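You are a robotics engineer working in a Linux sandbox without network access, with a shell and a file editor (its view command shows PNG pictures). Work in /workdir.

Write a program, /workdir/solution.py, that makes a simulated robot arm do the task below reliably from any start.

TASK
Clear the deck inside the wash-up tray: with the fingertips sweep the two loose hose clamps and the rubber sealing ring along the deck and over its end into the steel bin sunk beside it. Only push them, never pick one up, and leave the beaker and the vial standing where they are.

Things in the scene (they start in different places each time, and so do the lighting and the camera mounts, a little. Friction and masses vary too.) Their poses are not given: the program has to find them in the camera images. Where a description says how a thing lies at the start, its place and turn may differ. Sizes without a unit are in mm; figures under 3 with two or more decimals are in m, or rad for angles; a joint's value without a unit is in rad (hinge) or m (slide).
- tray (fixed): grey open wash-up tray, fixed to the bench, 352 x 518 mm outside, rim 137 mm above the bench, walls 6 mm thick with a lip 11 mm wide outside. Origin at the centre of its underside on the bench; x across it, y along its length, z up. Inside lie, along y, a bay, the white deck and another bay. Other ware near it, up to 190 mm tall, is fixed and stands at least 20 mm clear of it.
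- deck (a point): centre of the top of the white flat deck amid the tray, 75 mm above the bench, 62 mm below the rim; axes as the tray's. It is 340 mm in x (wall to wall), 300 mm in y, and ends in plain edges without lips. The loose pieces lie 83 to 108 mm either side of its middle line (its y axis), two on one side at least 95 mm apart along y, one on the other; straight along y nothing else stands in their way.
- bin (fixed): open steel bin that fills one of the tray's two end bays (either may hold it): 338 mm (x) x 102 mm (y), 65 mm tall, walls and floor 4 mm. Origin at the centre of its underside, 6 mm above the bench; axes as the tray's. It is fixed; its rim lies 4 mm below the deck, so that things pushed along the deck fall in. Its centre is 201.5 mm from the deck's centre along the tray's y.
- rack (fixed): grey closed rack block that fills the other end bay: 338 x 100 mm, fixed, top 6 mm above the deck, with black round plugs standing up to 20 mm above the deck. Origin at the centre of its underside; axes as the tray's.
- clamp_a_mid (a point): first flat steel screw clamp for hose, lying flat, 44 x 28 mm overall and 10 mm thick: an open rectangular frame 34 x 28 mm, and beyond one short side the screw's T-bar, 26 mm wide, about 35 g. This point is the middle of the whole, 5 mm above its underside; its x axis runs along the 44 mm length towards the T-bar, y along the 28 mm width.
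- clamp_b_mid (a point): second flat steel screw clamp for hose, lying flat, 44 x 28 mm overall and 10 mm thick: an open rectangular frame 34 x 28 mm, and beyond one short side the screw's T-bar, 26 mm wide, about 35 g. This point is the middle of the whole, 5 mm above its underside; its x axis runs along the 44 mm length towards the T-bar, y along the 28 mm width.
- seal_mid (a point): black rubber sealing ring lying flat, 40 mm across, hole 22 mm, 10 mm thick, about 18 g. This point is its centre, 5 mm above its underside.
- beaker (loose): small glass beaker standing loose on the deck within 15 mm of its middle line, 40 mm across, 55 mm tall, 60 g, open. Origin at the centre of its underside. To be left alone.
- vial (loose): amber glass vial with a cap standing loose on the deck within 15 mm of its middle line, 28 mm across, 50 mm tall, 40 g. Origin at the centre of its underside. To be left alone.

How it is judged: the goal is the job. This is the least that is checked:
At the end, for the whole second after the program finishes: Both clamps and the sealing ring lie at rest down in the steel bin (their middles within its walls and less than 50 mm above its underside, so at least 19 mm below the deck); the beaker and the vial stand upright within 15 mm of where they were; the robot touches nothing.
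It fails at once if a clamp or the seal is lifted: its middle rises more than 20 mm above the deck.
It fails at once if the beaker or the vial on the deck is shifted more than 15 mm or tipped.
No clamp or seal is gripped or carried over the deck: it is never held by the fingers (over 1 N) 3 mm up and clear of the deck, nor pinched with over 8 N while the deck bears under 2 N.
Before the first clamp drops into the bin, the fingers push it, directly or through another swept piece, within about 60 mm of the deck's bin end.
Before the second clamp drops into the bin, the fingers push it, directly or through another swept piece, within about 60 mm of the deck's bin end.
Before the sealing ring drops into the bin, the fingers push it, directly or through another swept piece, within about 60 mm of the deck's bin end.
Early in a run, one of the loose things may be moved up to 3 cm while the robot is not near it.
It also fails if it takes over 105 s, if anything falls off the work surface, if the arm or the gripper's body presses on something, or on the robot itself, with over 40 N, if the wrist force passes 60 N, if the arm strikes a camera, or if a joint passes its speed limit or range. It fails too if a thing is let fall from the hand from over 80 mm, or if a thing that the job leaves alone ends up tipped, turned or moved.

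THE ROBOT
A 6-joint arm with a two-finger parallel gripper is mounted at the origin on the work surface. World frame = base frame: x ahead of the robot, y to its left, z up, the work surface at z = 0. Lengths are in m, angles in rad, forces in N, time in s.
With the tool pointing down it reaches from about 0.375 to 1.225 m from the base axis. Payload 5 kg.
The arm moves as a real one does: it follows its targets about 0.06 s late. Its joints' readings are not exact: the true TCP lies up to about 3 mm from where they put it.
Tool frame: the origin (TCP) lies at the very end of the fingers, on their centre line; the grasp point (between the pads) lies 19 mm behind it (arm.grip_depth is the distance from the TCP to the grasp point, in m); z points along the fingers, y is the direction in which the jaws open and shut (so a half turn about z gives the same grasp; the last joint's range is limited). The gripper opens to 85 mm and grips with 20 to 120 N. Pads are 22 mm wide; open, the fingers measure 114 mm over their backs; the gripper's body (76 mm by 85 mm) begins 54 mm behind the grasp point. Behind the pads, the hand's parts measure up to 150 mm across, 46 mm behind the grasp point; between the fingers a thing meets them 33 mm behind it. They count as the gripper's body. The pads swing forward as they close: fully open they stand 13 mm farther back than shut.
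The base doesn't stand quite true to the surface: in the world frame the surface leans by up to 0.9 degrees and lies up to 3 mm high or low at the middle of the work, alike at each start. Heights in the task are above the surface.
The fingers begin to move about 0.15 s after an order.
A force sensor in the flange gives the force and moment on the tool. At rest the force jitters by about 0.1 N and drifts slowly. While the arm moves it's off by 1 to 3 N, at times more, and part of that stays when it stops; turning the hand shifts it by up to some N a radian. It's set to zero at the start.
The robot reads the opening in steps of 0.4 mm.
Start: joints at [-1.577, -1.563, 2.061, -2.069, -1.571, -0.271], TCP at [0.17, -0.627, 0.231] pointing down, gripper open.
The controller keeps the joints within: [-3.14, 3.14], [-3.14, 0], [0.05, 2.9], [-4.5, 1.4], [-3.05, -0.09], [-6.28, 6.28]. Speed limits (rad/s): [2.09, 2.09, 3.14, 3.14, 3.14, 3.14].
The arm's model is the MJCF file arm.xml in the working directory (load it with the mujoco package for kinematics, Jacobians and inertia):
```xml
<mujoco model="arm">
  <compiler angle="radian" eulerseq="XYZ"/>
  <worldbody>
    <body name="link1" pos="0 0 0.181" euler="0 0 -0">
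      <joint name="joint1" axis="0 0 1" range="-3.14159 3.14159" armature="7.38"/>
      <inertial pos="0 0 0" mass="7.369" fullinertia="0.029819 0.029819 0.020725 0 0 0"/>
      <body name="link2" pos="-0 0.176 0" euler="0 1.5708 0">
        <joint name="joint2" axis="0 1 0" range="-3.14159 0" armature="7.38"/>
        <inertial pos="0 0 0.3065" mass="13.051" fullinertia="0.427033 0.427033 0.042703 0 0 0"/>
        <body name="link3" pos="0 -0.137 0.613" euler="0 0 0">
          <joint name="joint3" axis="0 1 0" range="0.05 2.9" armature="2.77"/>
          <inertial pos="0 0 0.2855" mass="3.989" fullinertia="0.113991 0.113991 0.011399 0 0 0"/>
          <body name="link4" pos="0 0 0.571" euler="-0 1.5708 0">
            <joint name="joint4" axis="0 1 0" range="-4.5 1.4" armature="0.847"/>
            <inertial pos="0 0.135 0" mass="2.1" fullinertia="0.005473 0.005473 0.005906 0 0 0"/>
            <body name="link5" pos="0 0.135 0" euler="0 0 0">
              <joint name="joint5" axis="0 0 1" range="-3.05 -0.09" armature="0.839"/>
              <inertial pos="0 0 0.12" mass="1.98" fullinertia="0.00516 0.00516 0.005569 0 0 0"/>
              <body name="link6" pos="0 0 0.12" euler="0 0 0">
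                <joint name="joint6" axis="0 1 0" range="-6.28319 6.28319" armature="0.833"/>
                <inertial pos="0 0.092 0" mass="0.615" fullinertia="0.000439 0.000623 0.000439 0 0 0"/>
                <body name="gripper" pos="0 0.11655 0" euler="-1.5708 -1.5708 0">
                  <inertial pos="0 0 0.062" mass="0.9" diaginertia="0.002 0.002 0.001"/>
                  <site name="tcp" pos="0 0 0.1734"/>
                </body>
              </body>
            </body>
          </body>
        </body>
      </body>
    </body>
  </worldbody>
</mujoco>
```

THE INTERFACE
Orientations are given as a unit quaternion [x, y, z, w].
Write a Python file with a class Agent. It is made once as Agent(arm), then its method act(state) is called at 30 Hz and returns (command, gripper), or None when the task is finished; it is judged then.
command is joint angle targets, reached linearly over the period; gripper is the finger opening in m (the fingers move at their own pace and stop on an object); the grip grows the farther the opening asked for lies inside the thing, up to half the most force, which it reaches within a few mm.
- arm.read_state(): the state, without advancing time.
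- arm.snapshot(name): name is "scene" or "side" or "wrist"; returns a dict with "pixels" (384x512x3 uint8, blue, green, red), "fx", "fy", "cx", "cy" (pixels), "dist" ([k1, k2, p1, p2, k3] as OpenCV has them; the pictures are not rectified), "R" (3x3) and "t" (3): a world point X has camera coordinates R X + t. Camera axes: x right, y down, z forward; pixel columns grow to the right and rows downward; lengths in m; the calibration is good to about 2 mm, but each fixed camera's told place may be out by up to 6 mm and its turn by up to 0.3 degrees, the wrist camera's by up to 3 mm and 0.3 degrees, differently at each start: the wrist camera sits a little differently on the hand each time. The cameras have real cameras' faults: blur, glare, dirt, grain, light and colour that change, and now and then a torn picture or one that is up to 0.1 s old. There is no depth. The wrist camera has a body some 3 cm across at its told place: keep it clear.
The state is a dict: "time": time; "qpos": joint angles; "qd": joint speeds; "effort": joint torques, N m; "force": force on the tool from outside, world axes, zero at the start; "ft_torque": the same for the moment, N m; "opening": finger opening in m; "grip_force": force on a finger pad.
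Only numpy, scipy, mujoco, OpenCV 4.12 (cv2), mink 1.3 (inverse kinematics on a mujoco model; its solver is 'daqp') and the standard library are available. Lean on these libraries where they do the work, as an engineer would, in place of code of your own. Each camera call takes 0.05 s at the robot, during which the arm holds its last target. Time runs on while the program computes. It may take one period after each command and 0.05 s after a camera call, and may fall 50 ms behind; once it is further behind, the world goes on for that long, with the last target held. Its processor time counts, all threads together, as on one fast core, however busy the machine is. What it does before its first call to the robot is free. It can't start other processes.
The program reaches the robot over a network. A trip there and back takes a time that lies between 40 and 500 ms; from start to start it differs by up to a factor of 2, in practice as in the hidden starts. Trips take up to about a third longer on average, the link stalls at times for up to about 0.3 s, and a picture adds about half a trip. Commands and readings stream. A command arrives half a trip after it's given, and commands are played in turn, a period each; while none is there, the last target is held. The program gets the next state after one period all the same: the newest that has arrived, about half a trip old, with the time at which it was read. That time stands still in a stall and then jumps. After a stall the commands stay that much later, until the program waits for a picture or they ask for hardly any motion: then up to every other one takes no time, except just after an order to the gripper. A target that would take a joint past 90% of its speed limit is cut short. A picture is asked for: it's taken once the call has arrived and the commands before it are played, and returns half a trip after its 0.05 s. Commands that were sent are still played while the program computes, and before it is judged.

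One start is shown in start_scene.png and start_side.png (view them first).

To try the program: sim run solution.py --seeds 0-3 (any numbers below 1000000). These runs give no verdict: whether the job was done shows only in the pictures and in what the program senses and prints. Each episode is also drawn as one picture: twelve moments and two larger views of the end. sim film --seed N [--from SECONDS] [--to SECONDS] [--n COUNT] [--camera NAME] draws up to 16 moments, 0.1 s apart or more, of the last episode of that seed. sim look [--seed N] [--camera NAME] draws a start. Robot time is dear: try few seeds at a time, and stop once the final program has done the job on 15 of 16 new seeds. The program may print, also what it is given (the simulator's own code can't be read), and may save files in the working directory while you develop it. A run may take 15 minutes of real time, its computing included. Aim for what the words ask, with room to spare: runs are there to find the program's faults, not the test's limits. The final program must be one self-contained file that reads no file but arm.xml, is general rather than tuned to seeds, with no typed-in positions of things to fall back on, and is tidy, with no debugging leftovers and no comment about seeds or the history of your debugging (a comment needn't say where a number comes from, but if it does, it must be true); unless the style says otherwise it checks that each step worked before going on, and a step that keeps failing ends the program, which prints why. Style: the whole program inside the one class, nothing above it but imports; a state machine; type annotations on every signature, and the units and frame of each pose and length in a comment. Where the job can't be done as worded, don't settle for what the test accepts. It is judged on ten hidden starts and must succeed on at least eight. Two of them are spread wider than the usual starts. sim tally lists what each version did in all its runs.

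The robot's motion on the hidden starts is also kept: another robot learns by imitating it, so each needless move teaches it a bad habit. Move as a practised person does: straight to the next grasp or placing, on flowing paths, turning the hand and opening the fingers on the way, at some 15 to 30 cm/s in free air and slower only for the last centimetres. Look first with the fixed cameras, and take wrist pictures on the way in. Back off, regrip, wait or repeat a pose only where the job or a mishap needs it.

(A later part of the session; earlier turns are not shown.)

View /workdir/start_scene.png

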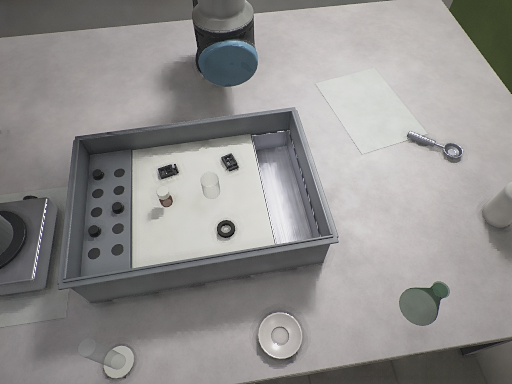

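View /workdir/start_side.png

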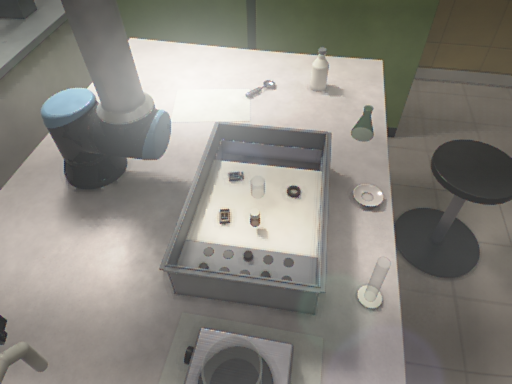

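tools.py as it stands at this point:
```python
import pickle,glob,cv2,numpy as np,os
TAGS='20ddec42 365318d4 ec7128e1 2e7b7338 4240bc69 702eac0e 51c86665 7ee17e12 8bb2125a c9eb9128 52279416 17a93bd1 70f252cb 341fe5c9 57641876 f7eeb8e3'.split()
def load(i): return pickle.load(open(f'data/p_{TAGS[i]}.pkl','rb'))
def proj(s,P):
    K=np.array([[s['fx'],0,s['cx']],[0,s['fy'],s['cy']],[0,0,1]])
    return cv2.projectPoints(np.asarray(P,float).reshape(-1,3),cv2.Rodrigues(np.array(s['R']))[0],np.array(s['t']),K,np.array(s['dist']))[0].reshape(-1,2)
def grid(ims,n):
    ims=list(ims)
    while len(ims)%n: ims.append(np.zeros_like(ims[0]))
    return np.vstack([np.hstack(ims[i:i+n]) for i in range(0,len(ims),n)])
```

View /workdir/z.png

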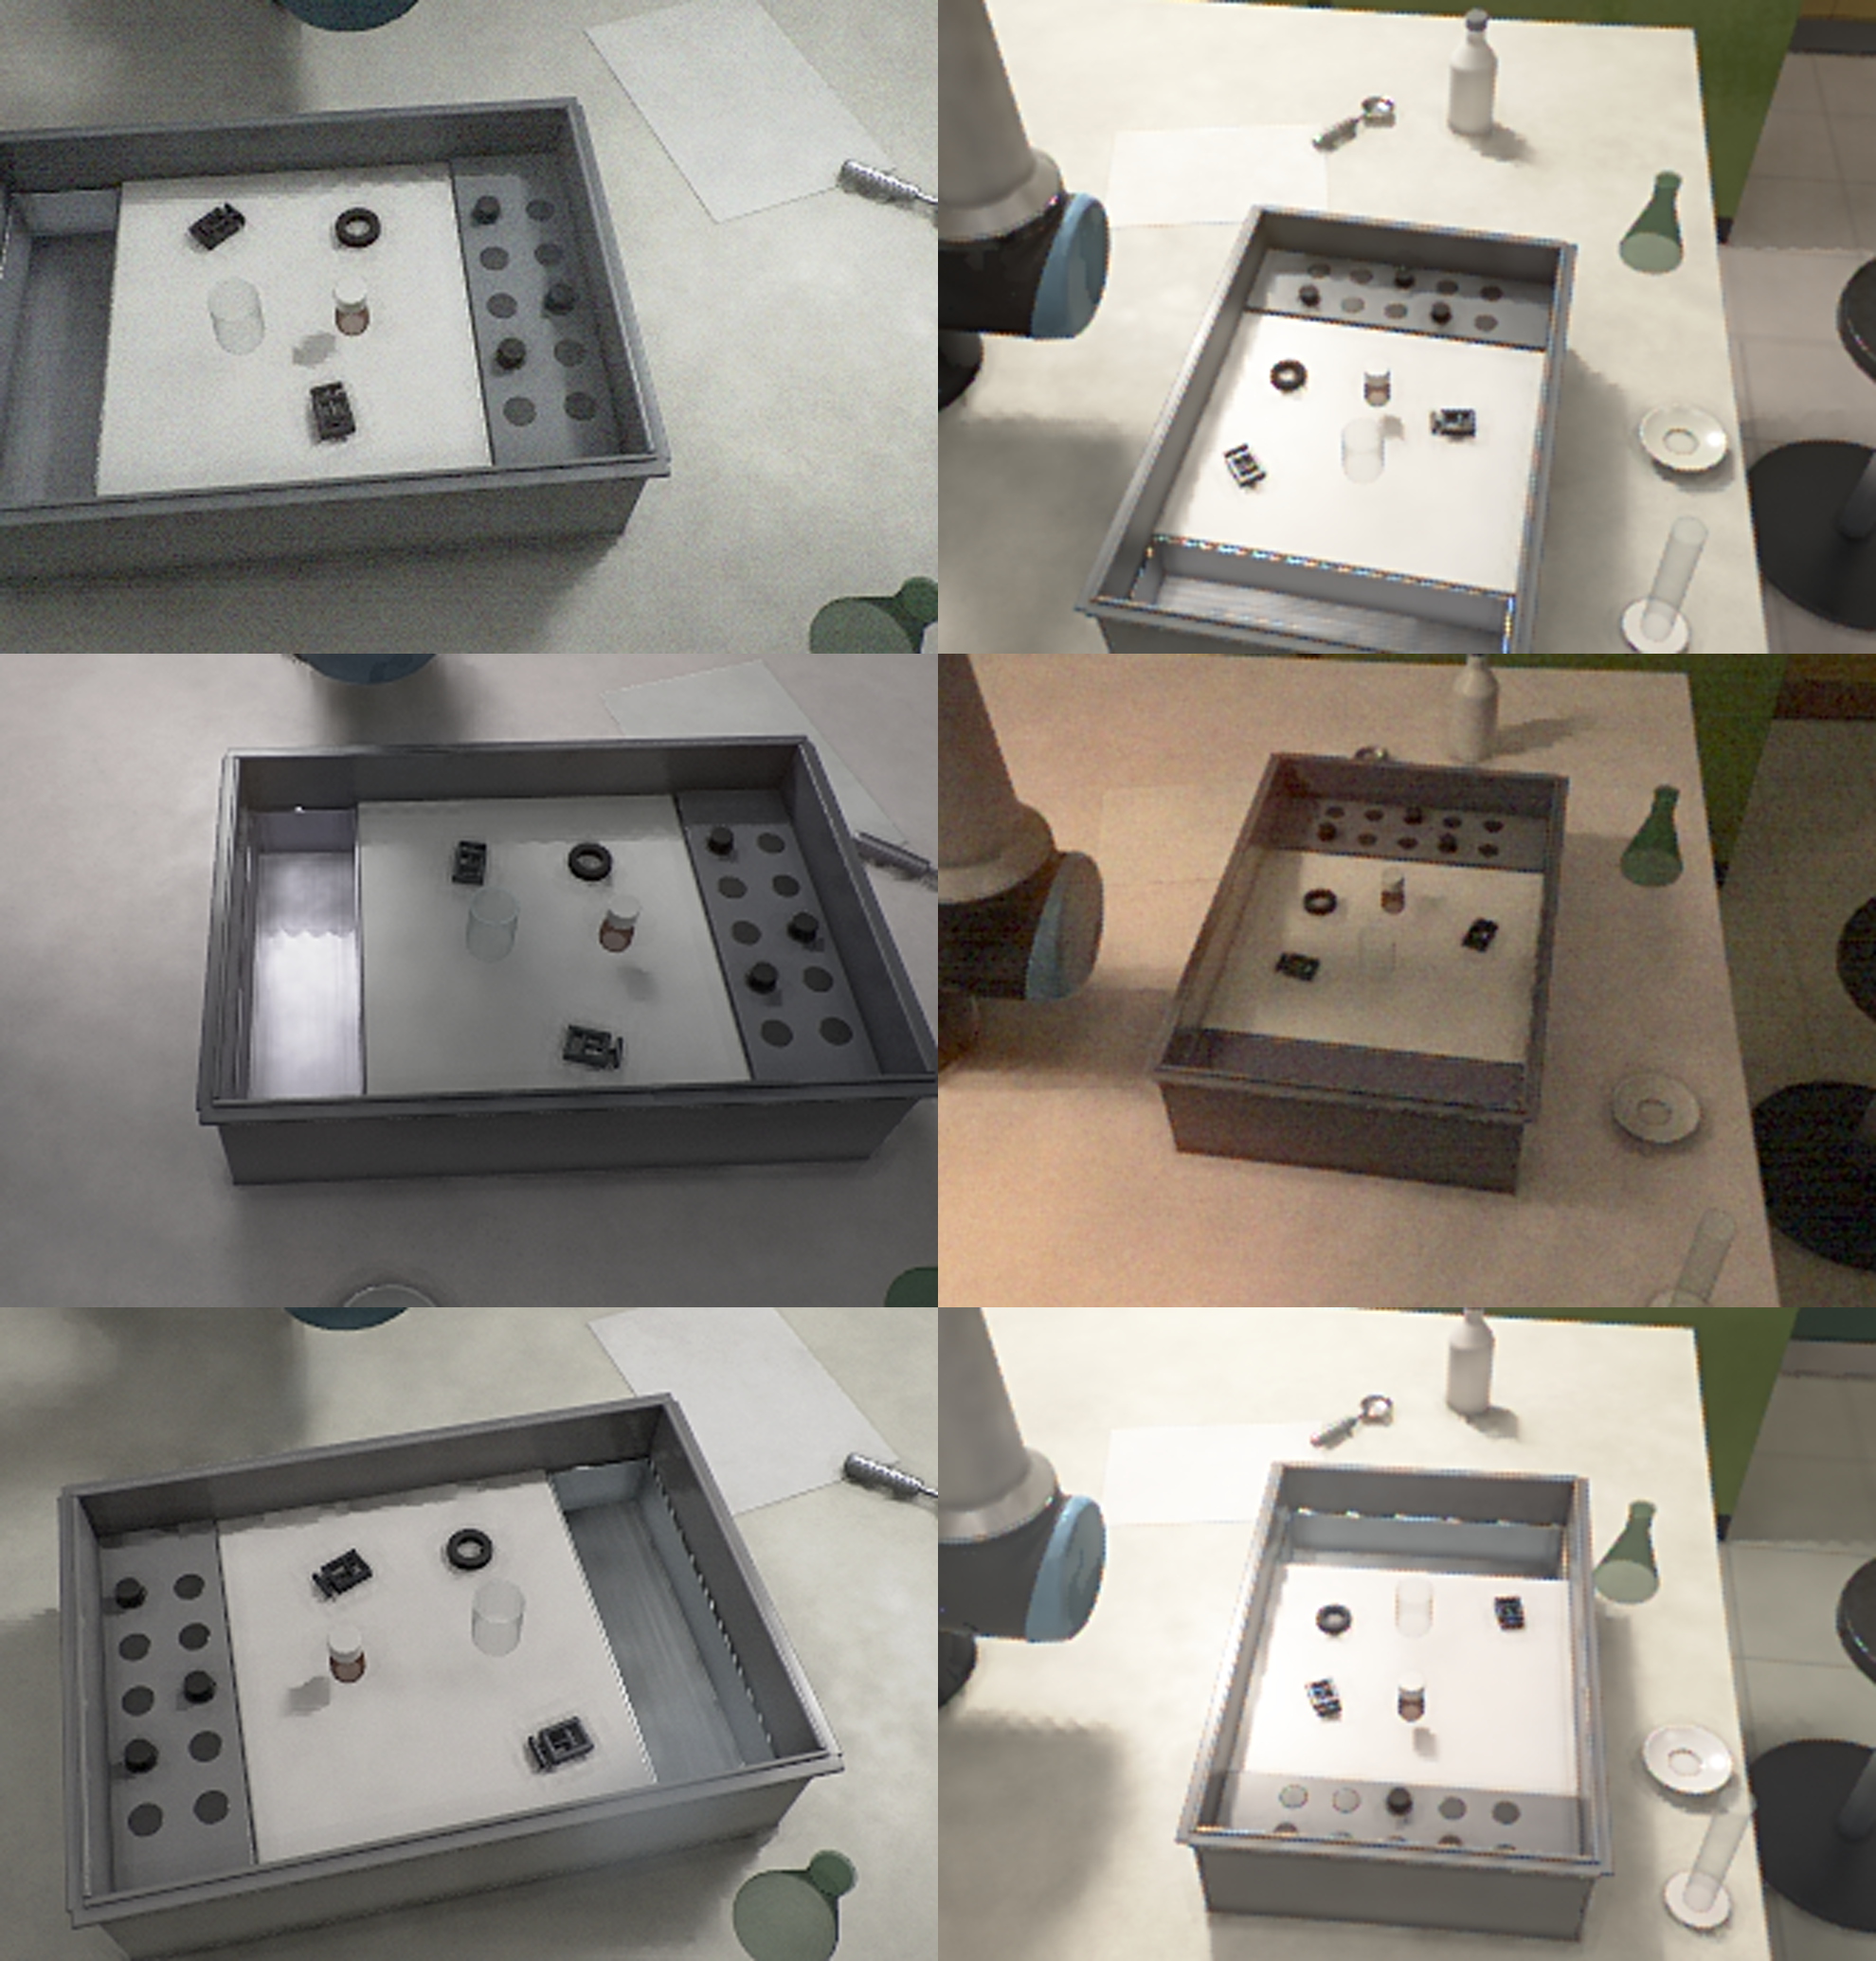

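```bash
cd /workdir; cat > vis.py <<'E'
from tools import *
import time
from scipy.optimize import least_squares
from scipy.spatial.transform import Rotation as Rot
from scipy.ndimage import map_coordinates, gaussian_filter1d
cv2.setNumThreads(1)
def project(s,P):
    c=P@np.asarray(s['R']).T+s['t']; x=c[...,0]/c[...,2]; y=c[...,1]/c[...,2]
    k1,k2,p1,p2,k3=s['dist']; r=np.minimum(x*x+y*y,1.2); g=1+r*(k1+r*(k2+r*k3))
    return np.stack([s['fx']*(x*g+2*p1*x*y+p2*(r+2*x*x))+s['cx'],s['fy']*(y*g+2*p2*x*y+p1*(r+2*y*y))+s['cy']],-1)
def logim(s): return np.log(cv2.cvtColor(s['pixels'],cv2.COLOR_BGR2GRAY).astype(np.float32)+8)
def samp(im,s,P):
    u=project(s,P).astype(np.float32); return cv2.remap(im,u,None,cv2.INTER_LINEAR,borderMode=cv2.BORDER_REPLICATE)
def coarse(shots):
    st=.005; n=200; ax=(np.arange(n)-n/2)*st; c=np.array([.65,0])
    Y,X=np.meshgrid(ax,ax)
    tops=[sum(samp(cv2.GaussianBlur(logim(s),(0,0),1),s,np.stack([X+c[0],Y+c[1],X*0+z],-1)) for s in shots)/len(shots) for z in (.075,.135)]
    best=(-9,)
    for yaw in np.radians(np.arange(-90,90,3)):
        co,si=np.cos(yaw),np.sin(yaw)
        A=np.array([[co,si],[-si,co]]); M=np.c_[A,n/2-A@[n/2,n/2]]
        sc=0
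        for top,(hx,hy),sg in zip(tops,((34,30),(37,54)),(1,-1)):
            r=cv2.warpAffine(top,M,(n,n),flags=cv2.INTER_LINEAR|cv2.WARP_INVERSE_MAP,borderMode=cv2.BORDER_REPLICATE)
            gx=cv2.blur(np.clip(np.roll(r,-2,0)-np.roll(r,2,0),-.3,.3),(2*hy,1))
            gy=cv2.blur(np.clip(np.roll(r,-2,1)-np.roll(r,2,1),-.3,.3),(1,2*hx))
            sc=sc+sg*(np.roll(gx,hx,0)-np.roll(gx,-hx,0)+np.roll(gy,hy,1)-np.roll(gy,-hy,1))
        i,j=np.unravel_index(sc.argmax(),sc.shape)
        if sc[i,j]>best[0]: best=(sc[i,j],c[0]+co*ax[i]-si*ax[j],c[1]+si*ax[i]+co*ax[j],yaw)
    return best
def frame(p):
    return Rot.from_rotvec([p[4],p[5],0]).as_matrix()@Rot.from_rotvec([0,0,p[2]]).as_matrix(),np.array([p[0],p[1],p[3]])
def topview(s,p,z=0,st=.001,hx=.2,hy=.29):
    R,t=frame(p); Y,X=np.meshgrid(np.arange(-hy,hy,st),np.arange(-hx,hx,st))
    return samp(s['pixels'],s,np.stack([X,Y,X*0+z],-1)@R.T+t)
if __name__=='__main__':
    o=[]
    for i in range(16):
        d=load(i); t=time.process_time(); b=coarse([d['scene'],d['side']]); print(i,np.round(b,3),time.process_time()-t)
        im=topview(d['scene'],[b[1],b[2],b[3],.075,0,0]); cv2.rectangle(im,(140,30),(440,370),(0,0,255)); o.append(im)
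    cv2.imwrite('z.png',grid(o,4))
E
python vis.py
```

View /workdir/z.png

```text
0 [ 1.732  0.555 -0.1   -0.052] 0.290613655
1 [1.678 0.519 0.103 0.052] 0.26116613099999997
2 [ 1.958  0.594 -0.017 -0.052] 0.23233148399999948
3 [ 1.634  0.59  -0.1    0.   ] 0.24312897200000005
4 [ 1.936  0.546  0.116 -0.052] 0.25553503799999966
5 [1.496 0.525 0.085 0.   ] 0.25201454599999984
6 [ 2.18   0.565 -0.03   0.   ] 0.25500502899999944
7 [ 1.732  0.604  0.083 -0.052] 0.2545292510000001
8 [ 1.573  0.567 -0.039  0.052] 0.286351668
9 [1.676 0.59  0.007 0.052] 0.2652826069999996
10 [ 1.612  0.533  0.061 -0.052] 0.2529500450000004
11 [ 1.929  0.52  -0.093 -0.052] 0.25462967999999986
12 [ 2.086  0.572 -0.046 -0.052] 0.27366509299999997
13 [ 1.736  0.596  0.018 -0.052] 0.25301396599999926
14 [ 1.795  0.536 -0.016  0.052] 0.25725492800000005
15 [ 2.009  0.54   0.091 -0.052] 0.2244690580000004
```

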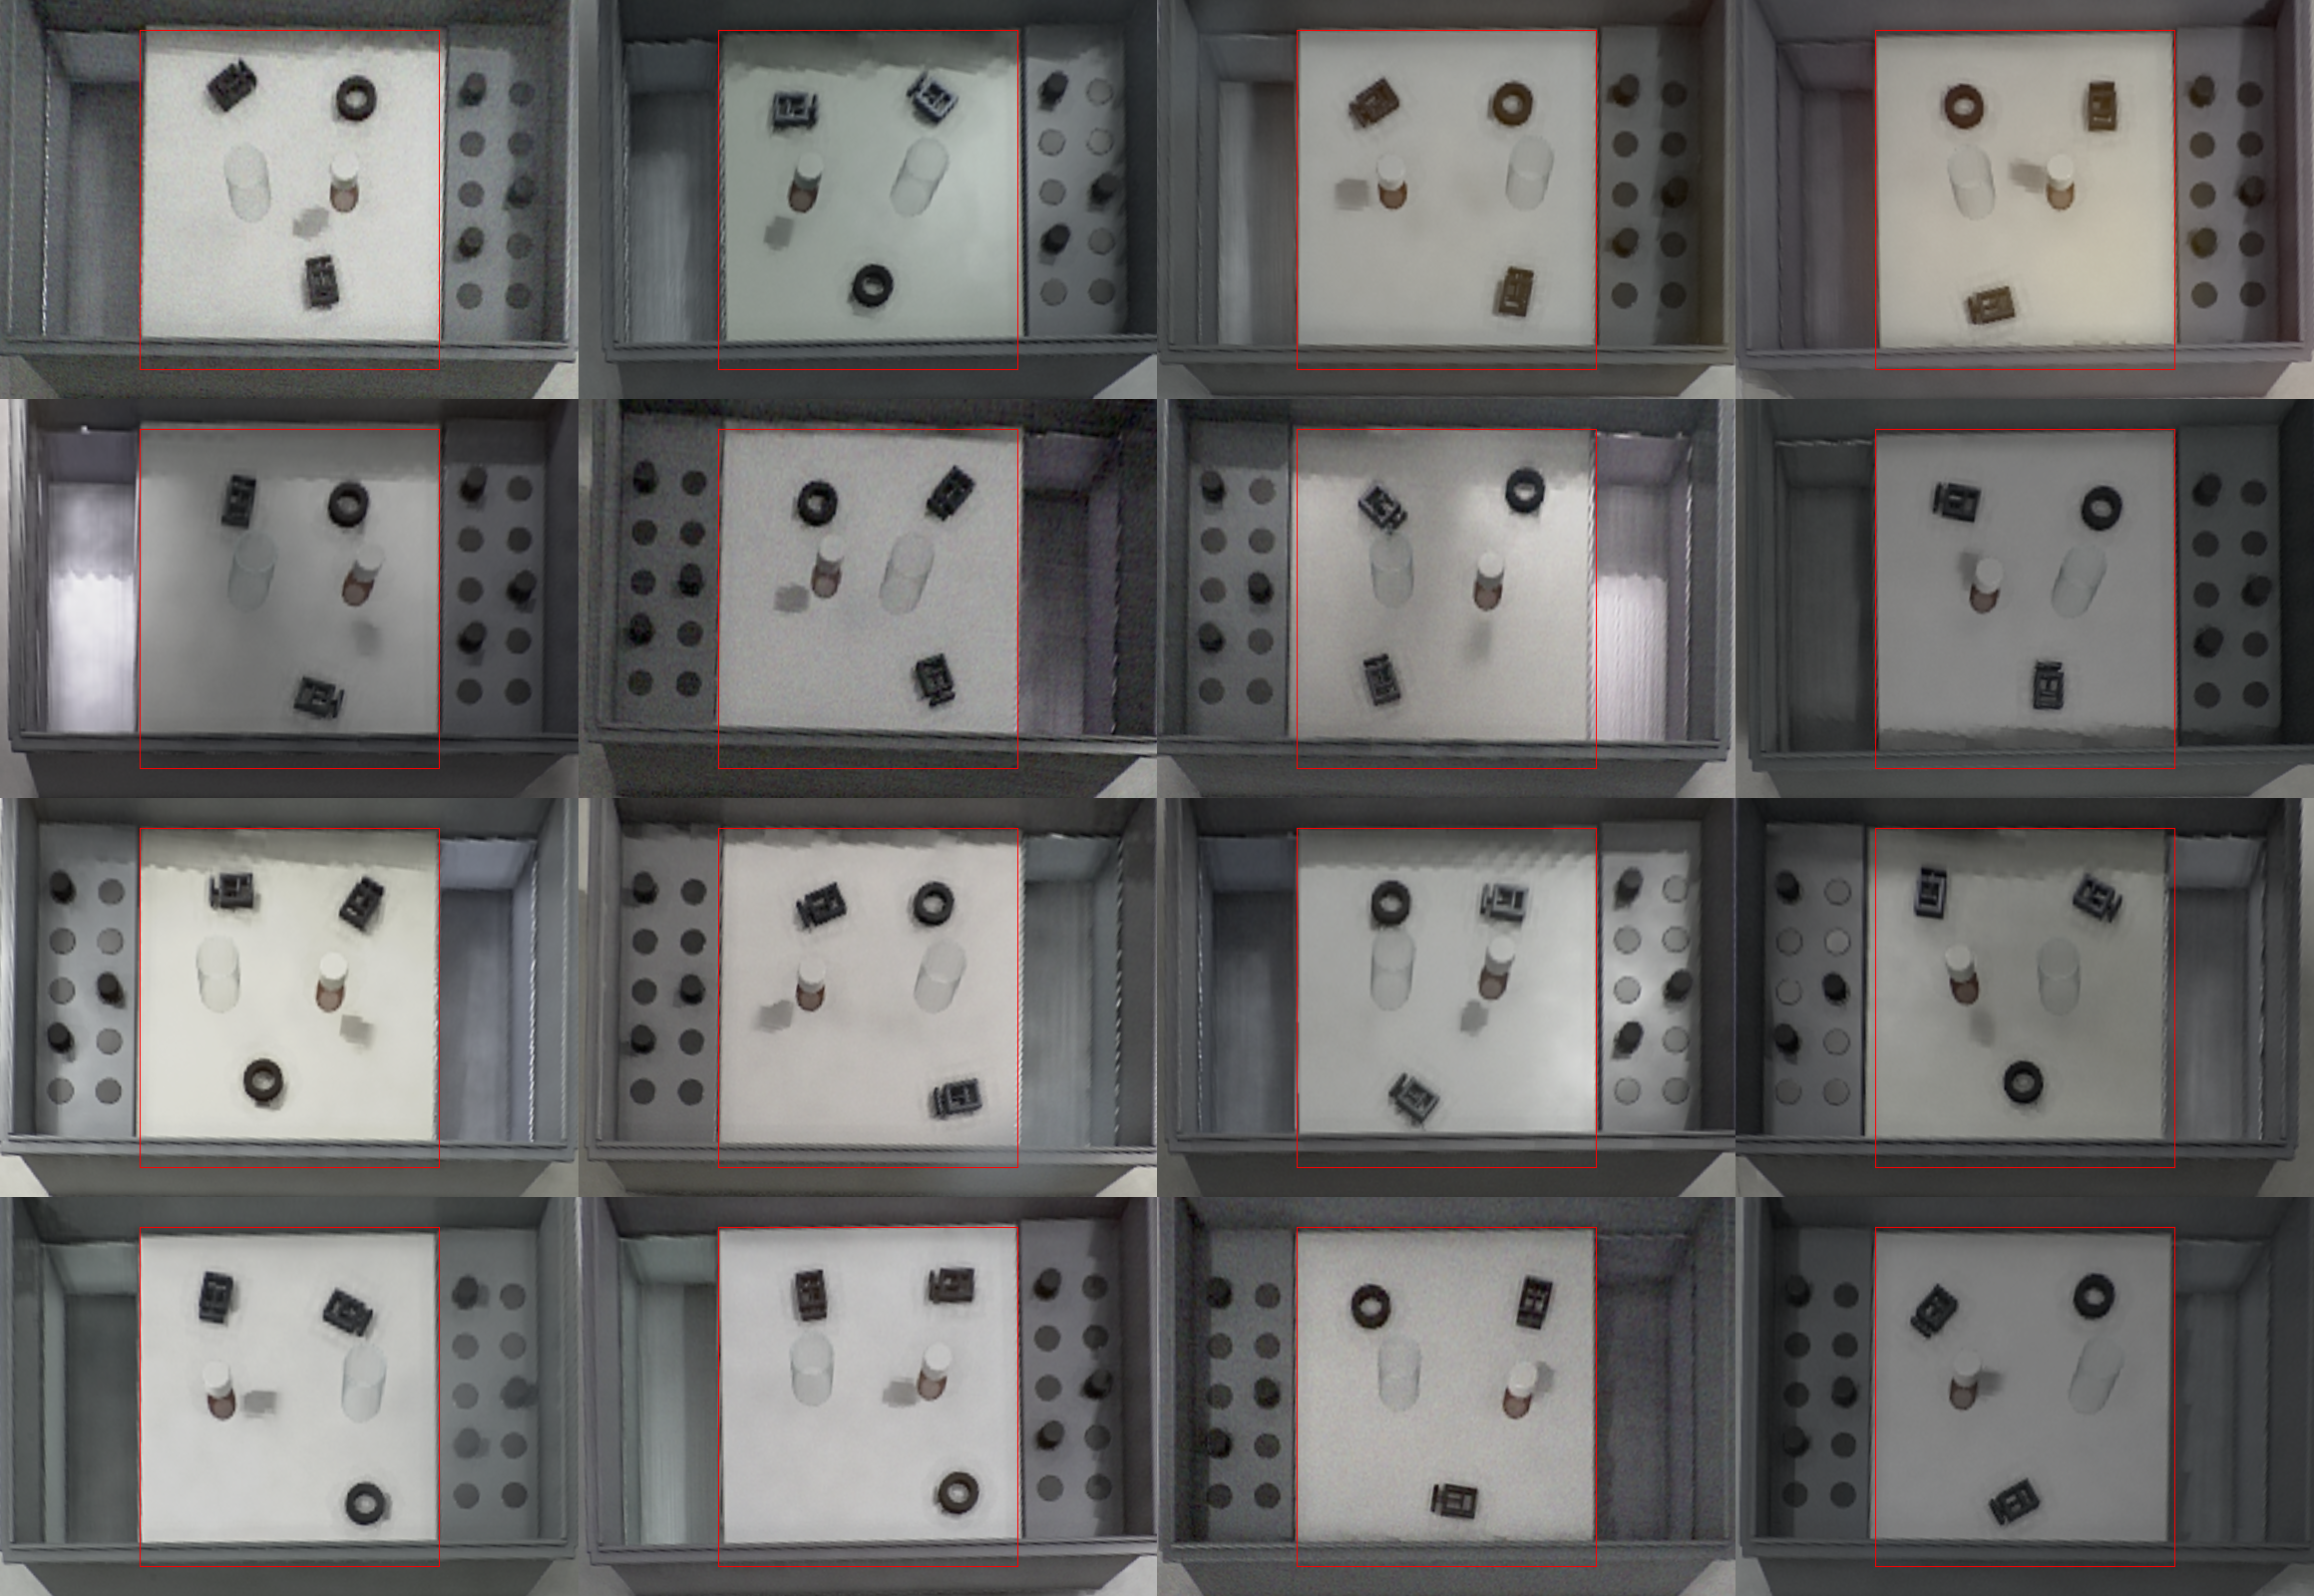

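```bash
cd /workdir; cat > pushsim.py <<'E'
import mujoco,numpy as np,sys
from multiprocessing import Pool
def model(kind,w,blade,mu,mup):
    if kind=='clamp':
        g='''<geom type="box" size=".017 .002 .005" pos="-.005 .012 0" mass=".009"/><geom type="box" size=".017 .002 .005" pos="-.005 -.012 0" mass=".009"/>
        <geom type="box" size=".002 .01 .005" pos="-.02 0 0" mass=".006"/><geom type="box" size=".002 .01 .005" pos=".01 0 0" mass=".006"/>
        <geom type="box" size=".004 .002 .002" pos=".016 0 0" mass=".002"/><geom type="capsule" size=".002" fromto=".02 -.011 0 .02 .011 0" mass=".003"/>'''
    else: g='<geom type="cylinder" size=".02 .005" mass=".018"/>'
    a=(f'size=".011 .004 .02" pos="0 %g .023"' if blade else 'size=".004 .011 .02" pos="%g 0 .023"')
    return mujoco.MjModel.from_xml_string(f'''<mujoco><option timestep=".002" cone="elliptic" impratio="5" integrator="implicitfast"/><default><geom friction="{mu}" solref=".006 1"/></default><worldbody><geom type="plane" size="1 1 1"/>
    <body pos="0 0 .005"><freejoint/>{g}</body>
    <body><joint name="x" type="slide" axis="1 0 0"/><joint name="y" type="slide" axis="0 1 0"/><joint name="r" axis="0 0 1" armature=".1"/>
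    <geom type="box" {a%(w/2+.004)} mass="1" priority="1" friction="{mup}"/><geom type="box" {a%(-w/2-.004)} mass="1" priority="1" friction="{mup}"/></body></worldbody>
    <actuator><position joint="x" kp="20000" kv="400"/><position joint="y" kp="20000" kv="400"/><position joint="r" kp="1000" kv="20"/></actuator></mujoco>''')
def trial(a):
    kind,w,blade,off,head,seed=a; r=np.random.default_rng(seed)
    m=model(kind,w,blade,r.uniform(.25,.8),r.uniform(.4,1.)); d=mujoco.MjData(m)
    th=r.uniform(0,6.28); d.qpos[3:7]=[np.cos(th/2),0,0,np.sin(th/2)]
    p=np.array([off*r.choice([-1,1]),-.04]); d.qpos[7:9]=p; mx=0
    while p[1]<.22:
        v=.05 if p[1]<-.02 else .13
        h=head*np.clip((p[1]-.0)/.05,0,1)
        p=p+v*.01*np.array([np.sin(h),np.cos(h)]); d.ctrl[:]=[*p,-h]
        mujoco.mj_step(m,d,5)
    e=d.qpos[:2]-d.qpos[7:9]
    return e[1]>0.005 and abs(e[0])<.03, abs(e[0])
if __name__=='__main__':
  with Pool(4) as P:
    for w,blade in [(0,1),(0,0),(.008,0),(.014,0),(.018,0),(.022,0)]:
      for kind in ['clamp','ring']:
        s=''
        for off,head in [(0,0),(.003,0),(.006,0),(.009,0),(.012,0),(.003,.3)]:
            R=np.array(P.map(trial,[(kind,w,blade,off,head,i) for i in range(60 if kind=='clamp' else 12)]))
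            s+=f' {R[:,0].mean():.2f}/{R[:,1].max()*1e3:3.0f}'
        print(w,blade,kind.ljust(5),s,flush=True)
E
time python pushsim.py
python - <<'E'
from tools import *
o=[]
for i in range(16):
    im=load(i)['wrist']['pixels'][235:300,270:350]
    o.append(cv2.resize(cv2.convertScaleAbs(im,alpha=1.5),None,fx=4,fy=4,interpolation=cv2.INTER_NEAREST))
cv2.imwrite('z.png',grid(o,4))
E
```

View /workdir/z.png

```text
0 1 clamp  0.83/ 37 0.82/ 38 0.72/ 38 0.42/ 38 0.03/ 37 0.85/ 77
0 1 ring   1.00/  2 1.00/  5 1.00/  8 1.00/ 10 0.00/ 31 0.33/ 53
0 0 clamp  0.68/ 34 0.68/ 34 0.47/ 34 0.03/ 35 0.00/ 35 0.60/ 77
0 0 ring   1.00/  3 1.00/  5 1.00/ 12 0.00/ 28 0.00/ 28 0.17/ 63
0.008 0 clamp  0.80/ 33 0.80/ 33 0.80/ 39 0.48/ 38 0.13/ 39 0.80/ 77
0.008 0 ring   1.00/  0 1.00/  0 1.00/  7 1.00/ 12 0.17/ 32 1.00/  5
0.014 0 clamp  0.98/ 33 0.98/ 32 0.98/ 32 0.90/ 41 0.60/ 42 0.88/ 75
0.014 0 ring   1.00/  0 1.00/  0 1.00/  0 1.00/ 11 1.00/ 13 1.00/  9
0.018 0 clamp  1.00/ 13 1.00/ 13 1.00/ 13 1.00/ 15 0.85/ 43 0.95/ 63
0.018 0 ring   1.00/  0 1.00/  1 1.00/  0 1.00/  9 1.00/ 13 1.00/  9
0.022 0 clamp  1.00/ 10 1.00/  9 1.00/  8 1.00/ 12 0.97/ 45 1.00/ 15
0.022 0 ring   1.00/  0 1.00/  1 1.00/  0 1.00/  0 1.00/ 13 1.00/  8

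real	0m45.798s
user	2m41.037s
sys	0m1.153s
```

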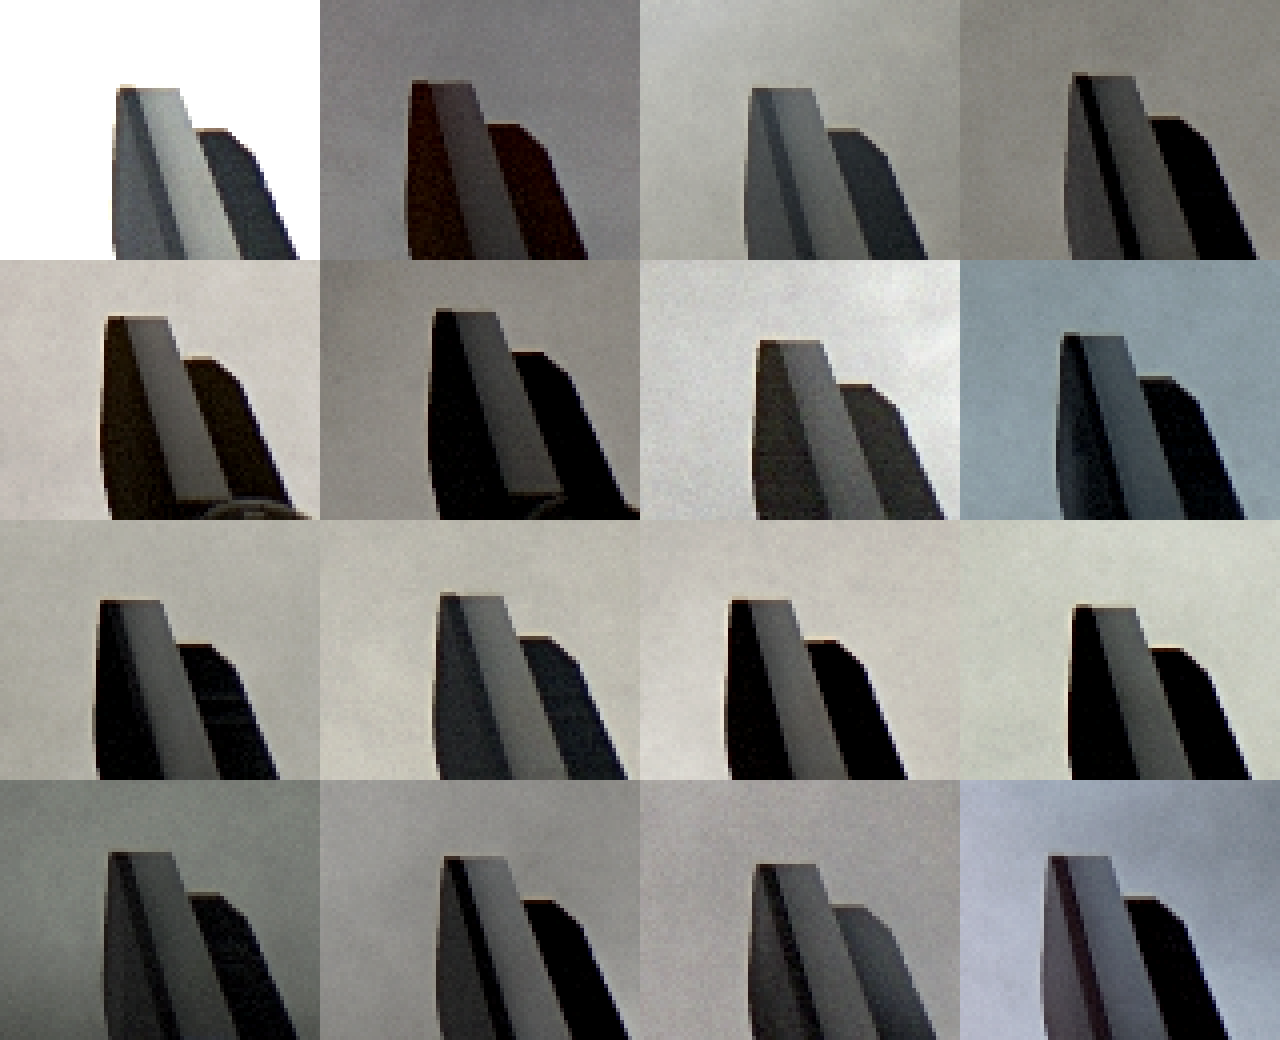

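```bash
cd /workdir; cat > vis2.py <<'E'
from vis import *
def edges(s,p,lip=True):
    R,t=frame(p); C=(-np.asarray(s['R']).T@s['t']-t)@R
    P=[];N=[];G=[];L=[]
    u=np.linspace(-1,1,30)
    for sg in(-1,1):
        z=0 if sg*C[0]<.17 else .062
        P.append(np.c_[u*0+sg*.17,u*.135+(C[1]-u*.135)*z/C[2],u*0+z]);N.append([sg,0,0]);G.append(-1)
        P.append(np.c_[u*.135,u*0+sg*.15,u*0]);N.append([0,sg,0]);G.append(-1)
        if lip:
          if sg*C[0]<.17: P.append(np.c_[u*0+sg*.187,u*.24,u*0+.062]);N.append([sg,0,0]);G.append(1)
          if sg*C[1]<.25: P.append(np.c_[u*.16,u*0+sg*.27,u*0+.062]);N.append([0,sg,0]);G.append(1)
    L=np.repeat(np.arange(len(P)),30)
    return np.vstack(P),np.repeat(np.array(N,float),30,0),np.repeat(G,30),L
def meas(s,p,rng):
    R,t=frame(p);P,N,G,L=edges(s,p); o=np.arange(-rng,rng,.0005)
    im=cv2.cvtColor(s['pixels'],cv2.COLOR_BGR2GRAY).astype(np.float32)
    Q=(P[:,None]+N[:,None]*o[None,:,None])@R.T+t
    v=gaussian_filter1d(samp(im,s,Q),2,axis=1,order=1)*G[:,None]
    k=v.argmax(1); return P,N,L,Q[np.arange(len(P)),k],o[k]
def resid(s,p,P,N,Q):
    R,t=frame(p);C=(-np.asarray(s['R']).T@s['t']-t)@R; q=(Q-t)@R
    X=C+(q-C)*((P[:,2]-C[2])/(q[:,2]-C[2]))[:,None]
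    return ((X-P)*N).sum(1)
if __name__=='__main__':
  A=[];LL=[]
  for i in range(16):
    d=load(i); S=[d['scene'],d['side']]; b=coarse(S); p=np.array([b[1],b[2],b[3],.075,0,0])
    for rng in(.016,.007):
        M=[meas(s,p,rng) for s in S]
        f=lambda p:np.concatenate([resid(s,p,m[0],m[1],m[3])[:] for s,m in zip(S,M)])
        p=least_squares(f,p,loss='cauchy',f_scale=.0015).x
    r=f(p).reshape(-1,30); print(i,np.round(p*1e3,1),np.round(np.median(r,1)*1e3,1)); A.append(p)
  print(np.mean(A,0),np.std(A,0))
  np.save('poses.npy',A)
E
python - <<'E'
import numpy as np,runpy
np.set_printoptions(linewidth=220,suppress=True)
runpy.run_path('vis2.py',run_name='__main__')
E
```

```text
0 [550.2 -96.6 -66.7  70.3  -4.8   8.6] [ 1.5  1.1 -1.7  0.  -0.1  0.9  0.9 -2.8  0.7 -0.6 -0.7  1.4 -0.6 -3.9]
1 [512.4 110.4  63.9  65.3  -2.    4.6] [-0.1  0.8 -3.9  2.1  2.8  1.  -0.5  1.  -0.8  0.2  0.9  4.6 -1.  -0.9]
2 [592.7 -15.7 -52.8  71.6  -8.8  -3.4] [ 2.4  0.1 -1.6 -0.7 -0.2 -0.4 -2.2 -7.7 -0.5 -7.4  7.   4.4 -1.5 -0.6]
3 [590.8 -98.6  14.4  68.5 -11.6   0.2] [ 2.1  0.  -1.1 -1.1 -1.9 -0.3 -1.7 -3.5 -0.3 -3.  -1.6  3.2  1.1 -1.5]
4 [545.6 115.  -59.2  68.4   8.4 -14.6] [-0.  -0.1  0.   1.6 -3.3  2.3  1.2  1.3  0.5 -0.8  0.3  0.1  0.2 -2.8]
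5 [517.8  87.1 -16.6  72.  -27.5   8.6] [-0.1  0.4 -3.1  1.1 -0.3  3.   0.1  1.2 -0.9 -0.3  0.4 -6.6 -0.2 -0.7]
6 [567.1 -34.6 -11.8  77.8 -16.9  -1.1] [ 1.   1.2 -2.2 -1.2 -0.3 -4.1 -5.1  0.3 -0.6 -0.9  0.5  3.4 -4.3 -0.9]
7 [607.3  84.1 -35.9  71.1   0.4  16.2] [ 0.6  0.  -2.1  0.9  1.9  0.9 -1.   0.7 -0.1  1.3  4.3  3.  -3.6 -1. ]
8 [562.4 -41.5  41.1  67.   -7.    1.3] [-0.   0.6 -4.1 -0.7  0.7  1.4 -0.6  3.6 -0.1  4.2  1.4  2.6 -4.7 -0.9]
9 [587.3   9.9  45.5  70.4  -9.8  -0.2] [ 0.4  0.4 -1.7  0.8 -0.1  3.4 -0.7 -1.4 -0.4  0.1 -3.2  4.  -1.  -1.1]
10 [529.3  62.7 -51.3  71.3   9.7   1.6] [-0.1  0.1 -4.2 -0.1  0.9 -0.3 -1.3  0.9 -5.2  0.4 -0.5  4.9  0.4]
11 [ 521.8 -100.6  -59.9   75.3  -10.1   -3.5] [ 1.9  1.  -3.7 -1.9  1.2 -1.1 -5.7  1.1 -1.  -1.7 -1.1  3.6 -0.4]
12 [568.7 -47.8 -42.6  64.8  28.8  -1. ] [-2.3  0.9 -3.5 -0.6  3.2 -0.5 -0.5  3.3 -0.6  1.6  0.6  4.3 -0.4 -0.2]
13 [593.   21.2 -32.5  71.3  -6.7   1.2] [ 0.2  0.2 -4.2 -0.5 -0.2 -0.7 -2.8  0.6 -0.6 -0.8 -1.   3.6  0.6 -0.2]
14 [533.2 -18.9  53.9  63.3   4.    5. ] [ 2.6  0.2 -0.2  0.3 -1.   3.3  3.2 -3.4  0.8 -2.5 -1.1  0.8  3.1 -1.6]
15 [542.3  87.5 -64.3  69.9  -9.7  -1.8] [ 1.7  0.5 -2.8 -0.5 -0.6 -0.1 -2.   0.  -0.3 -1.8  0.1  3.2 -0.6]
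[ 0.55761575  0.00772153 -0.01716796  0.06988311 -0.00396442  0.00134841] [0.02949344 0.07343043 0.04464726 0.00359901 0.01230736 0.00649625]
```

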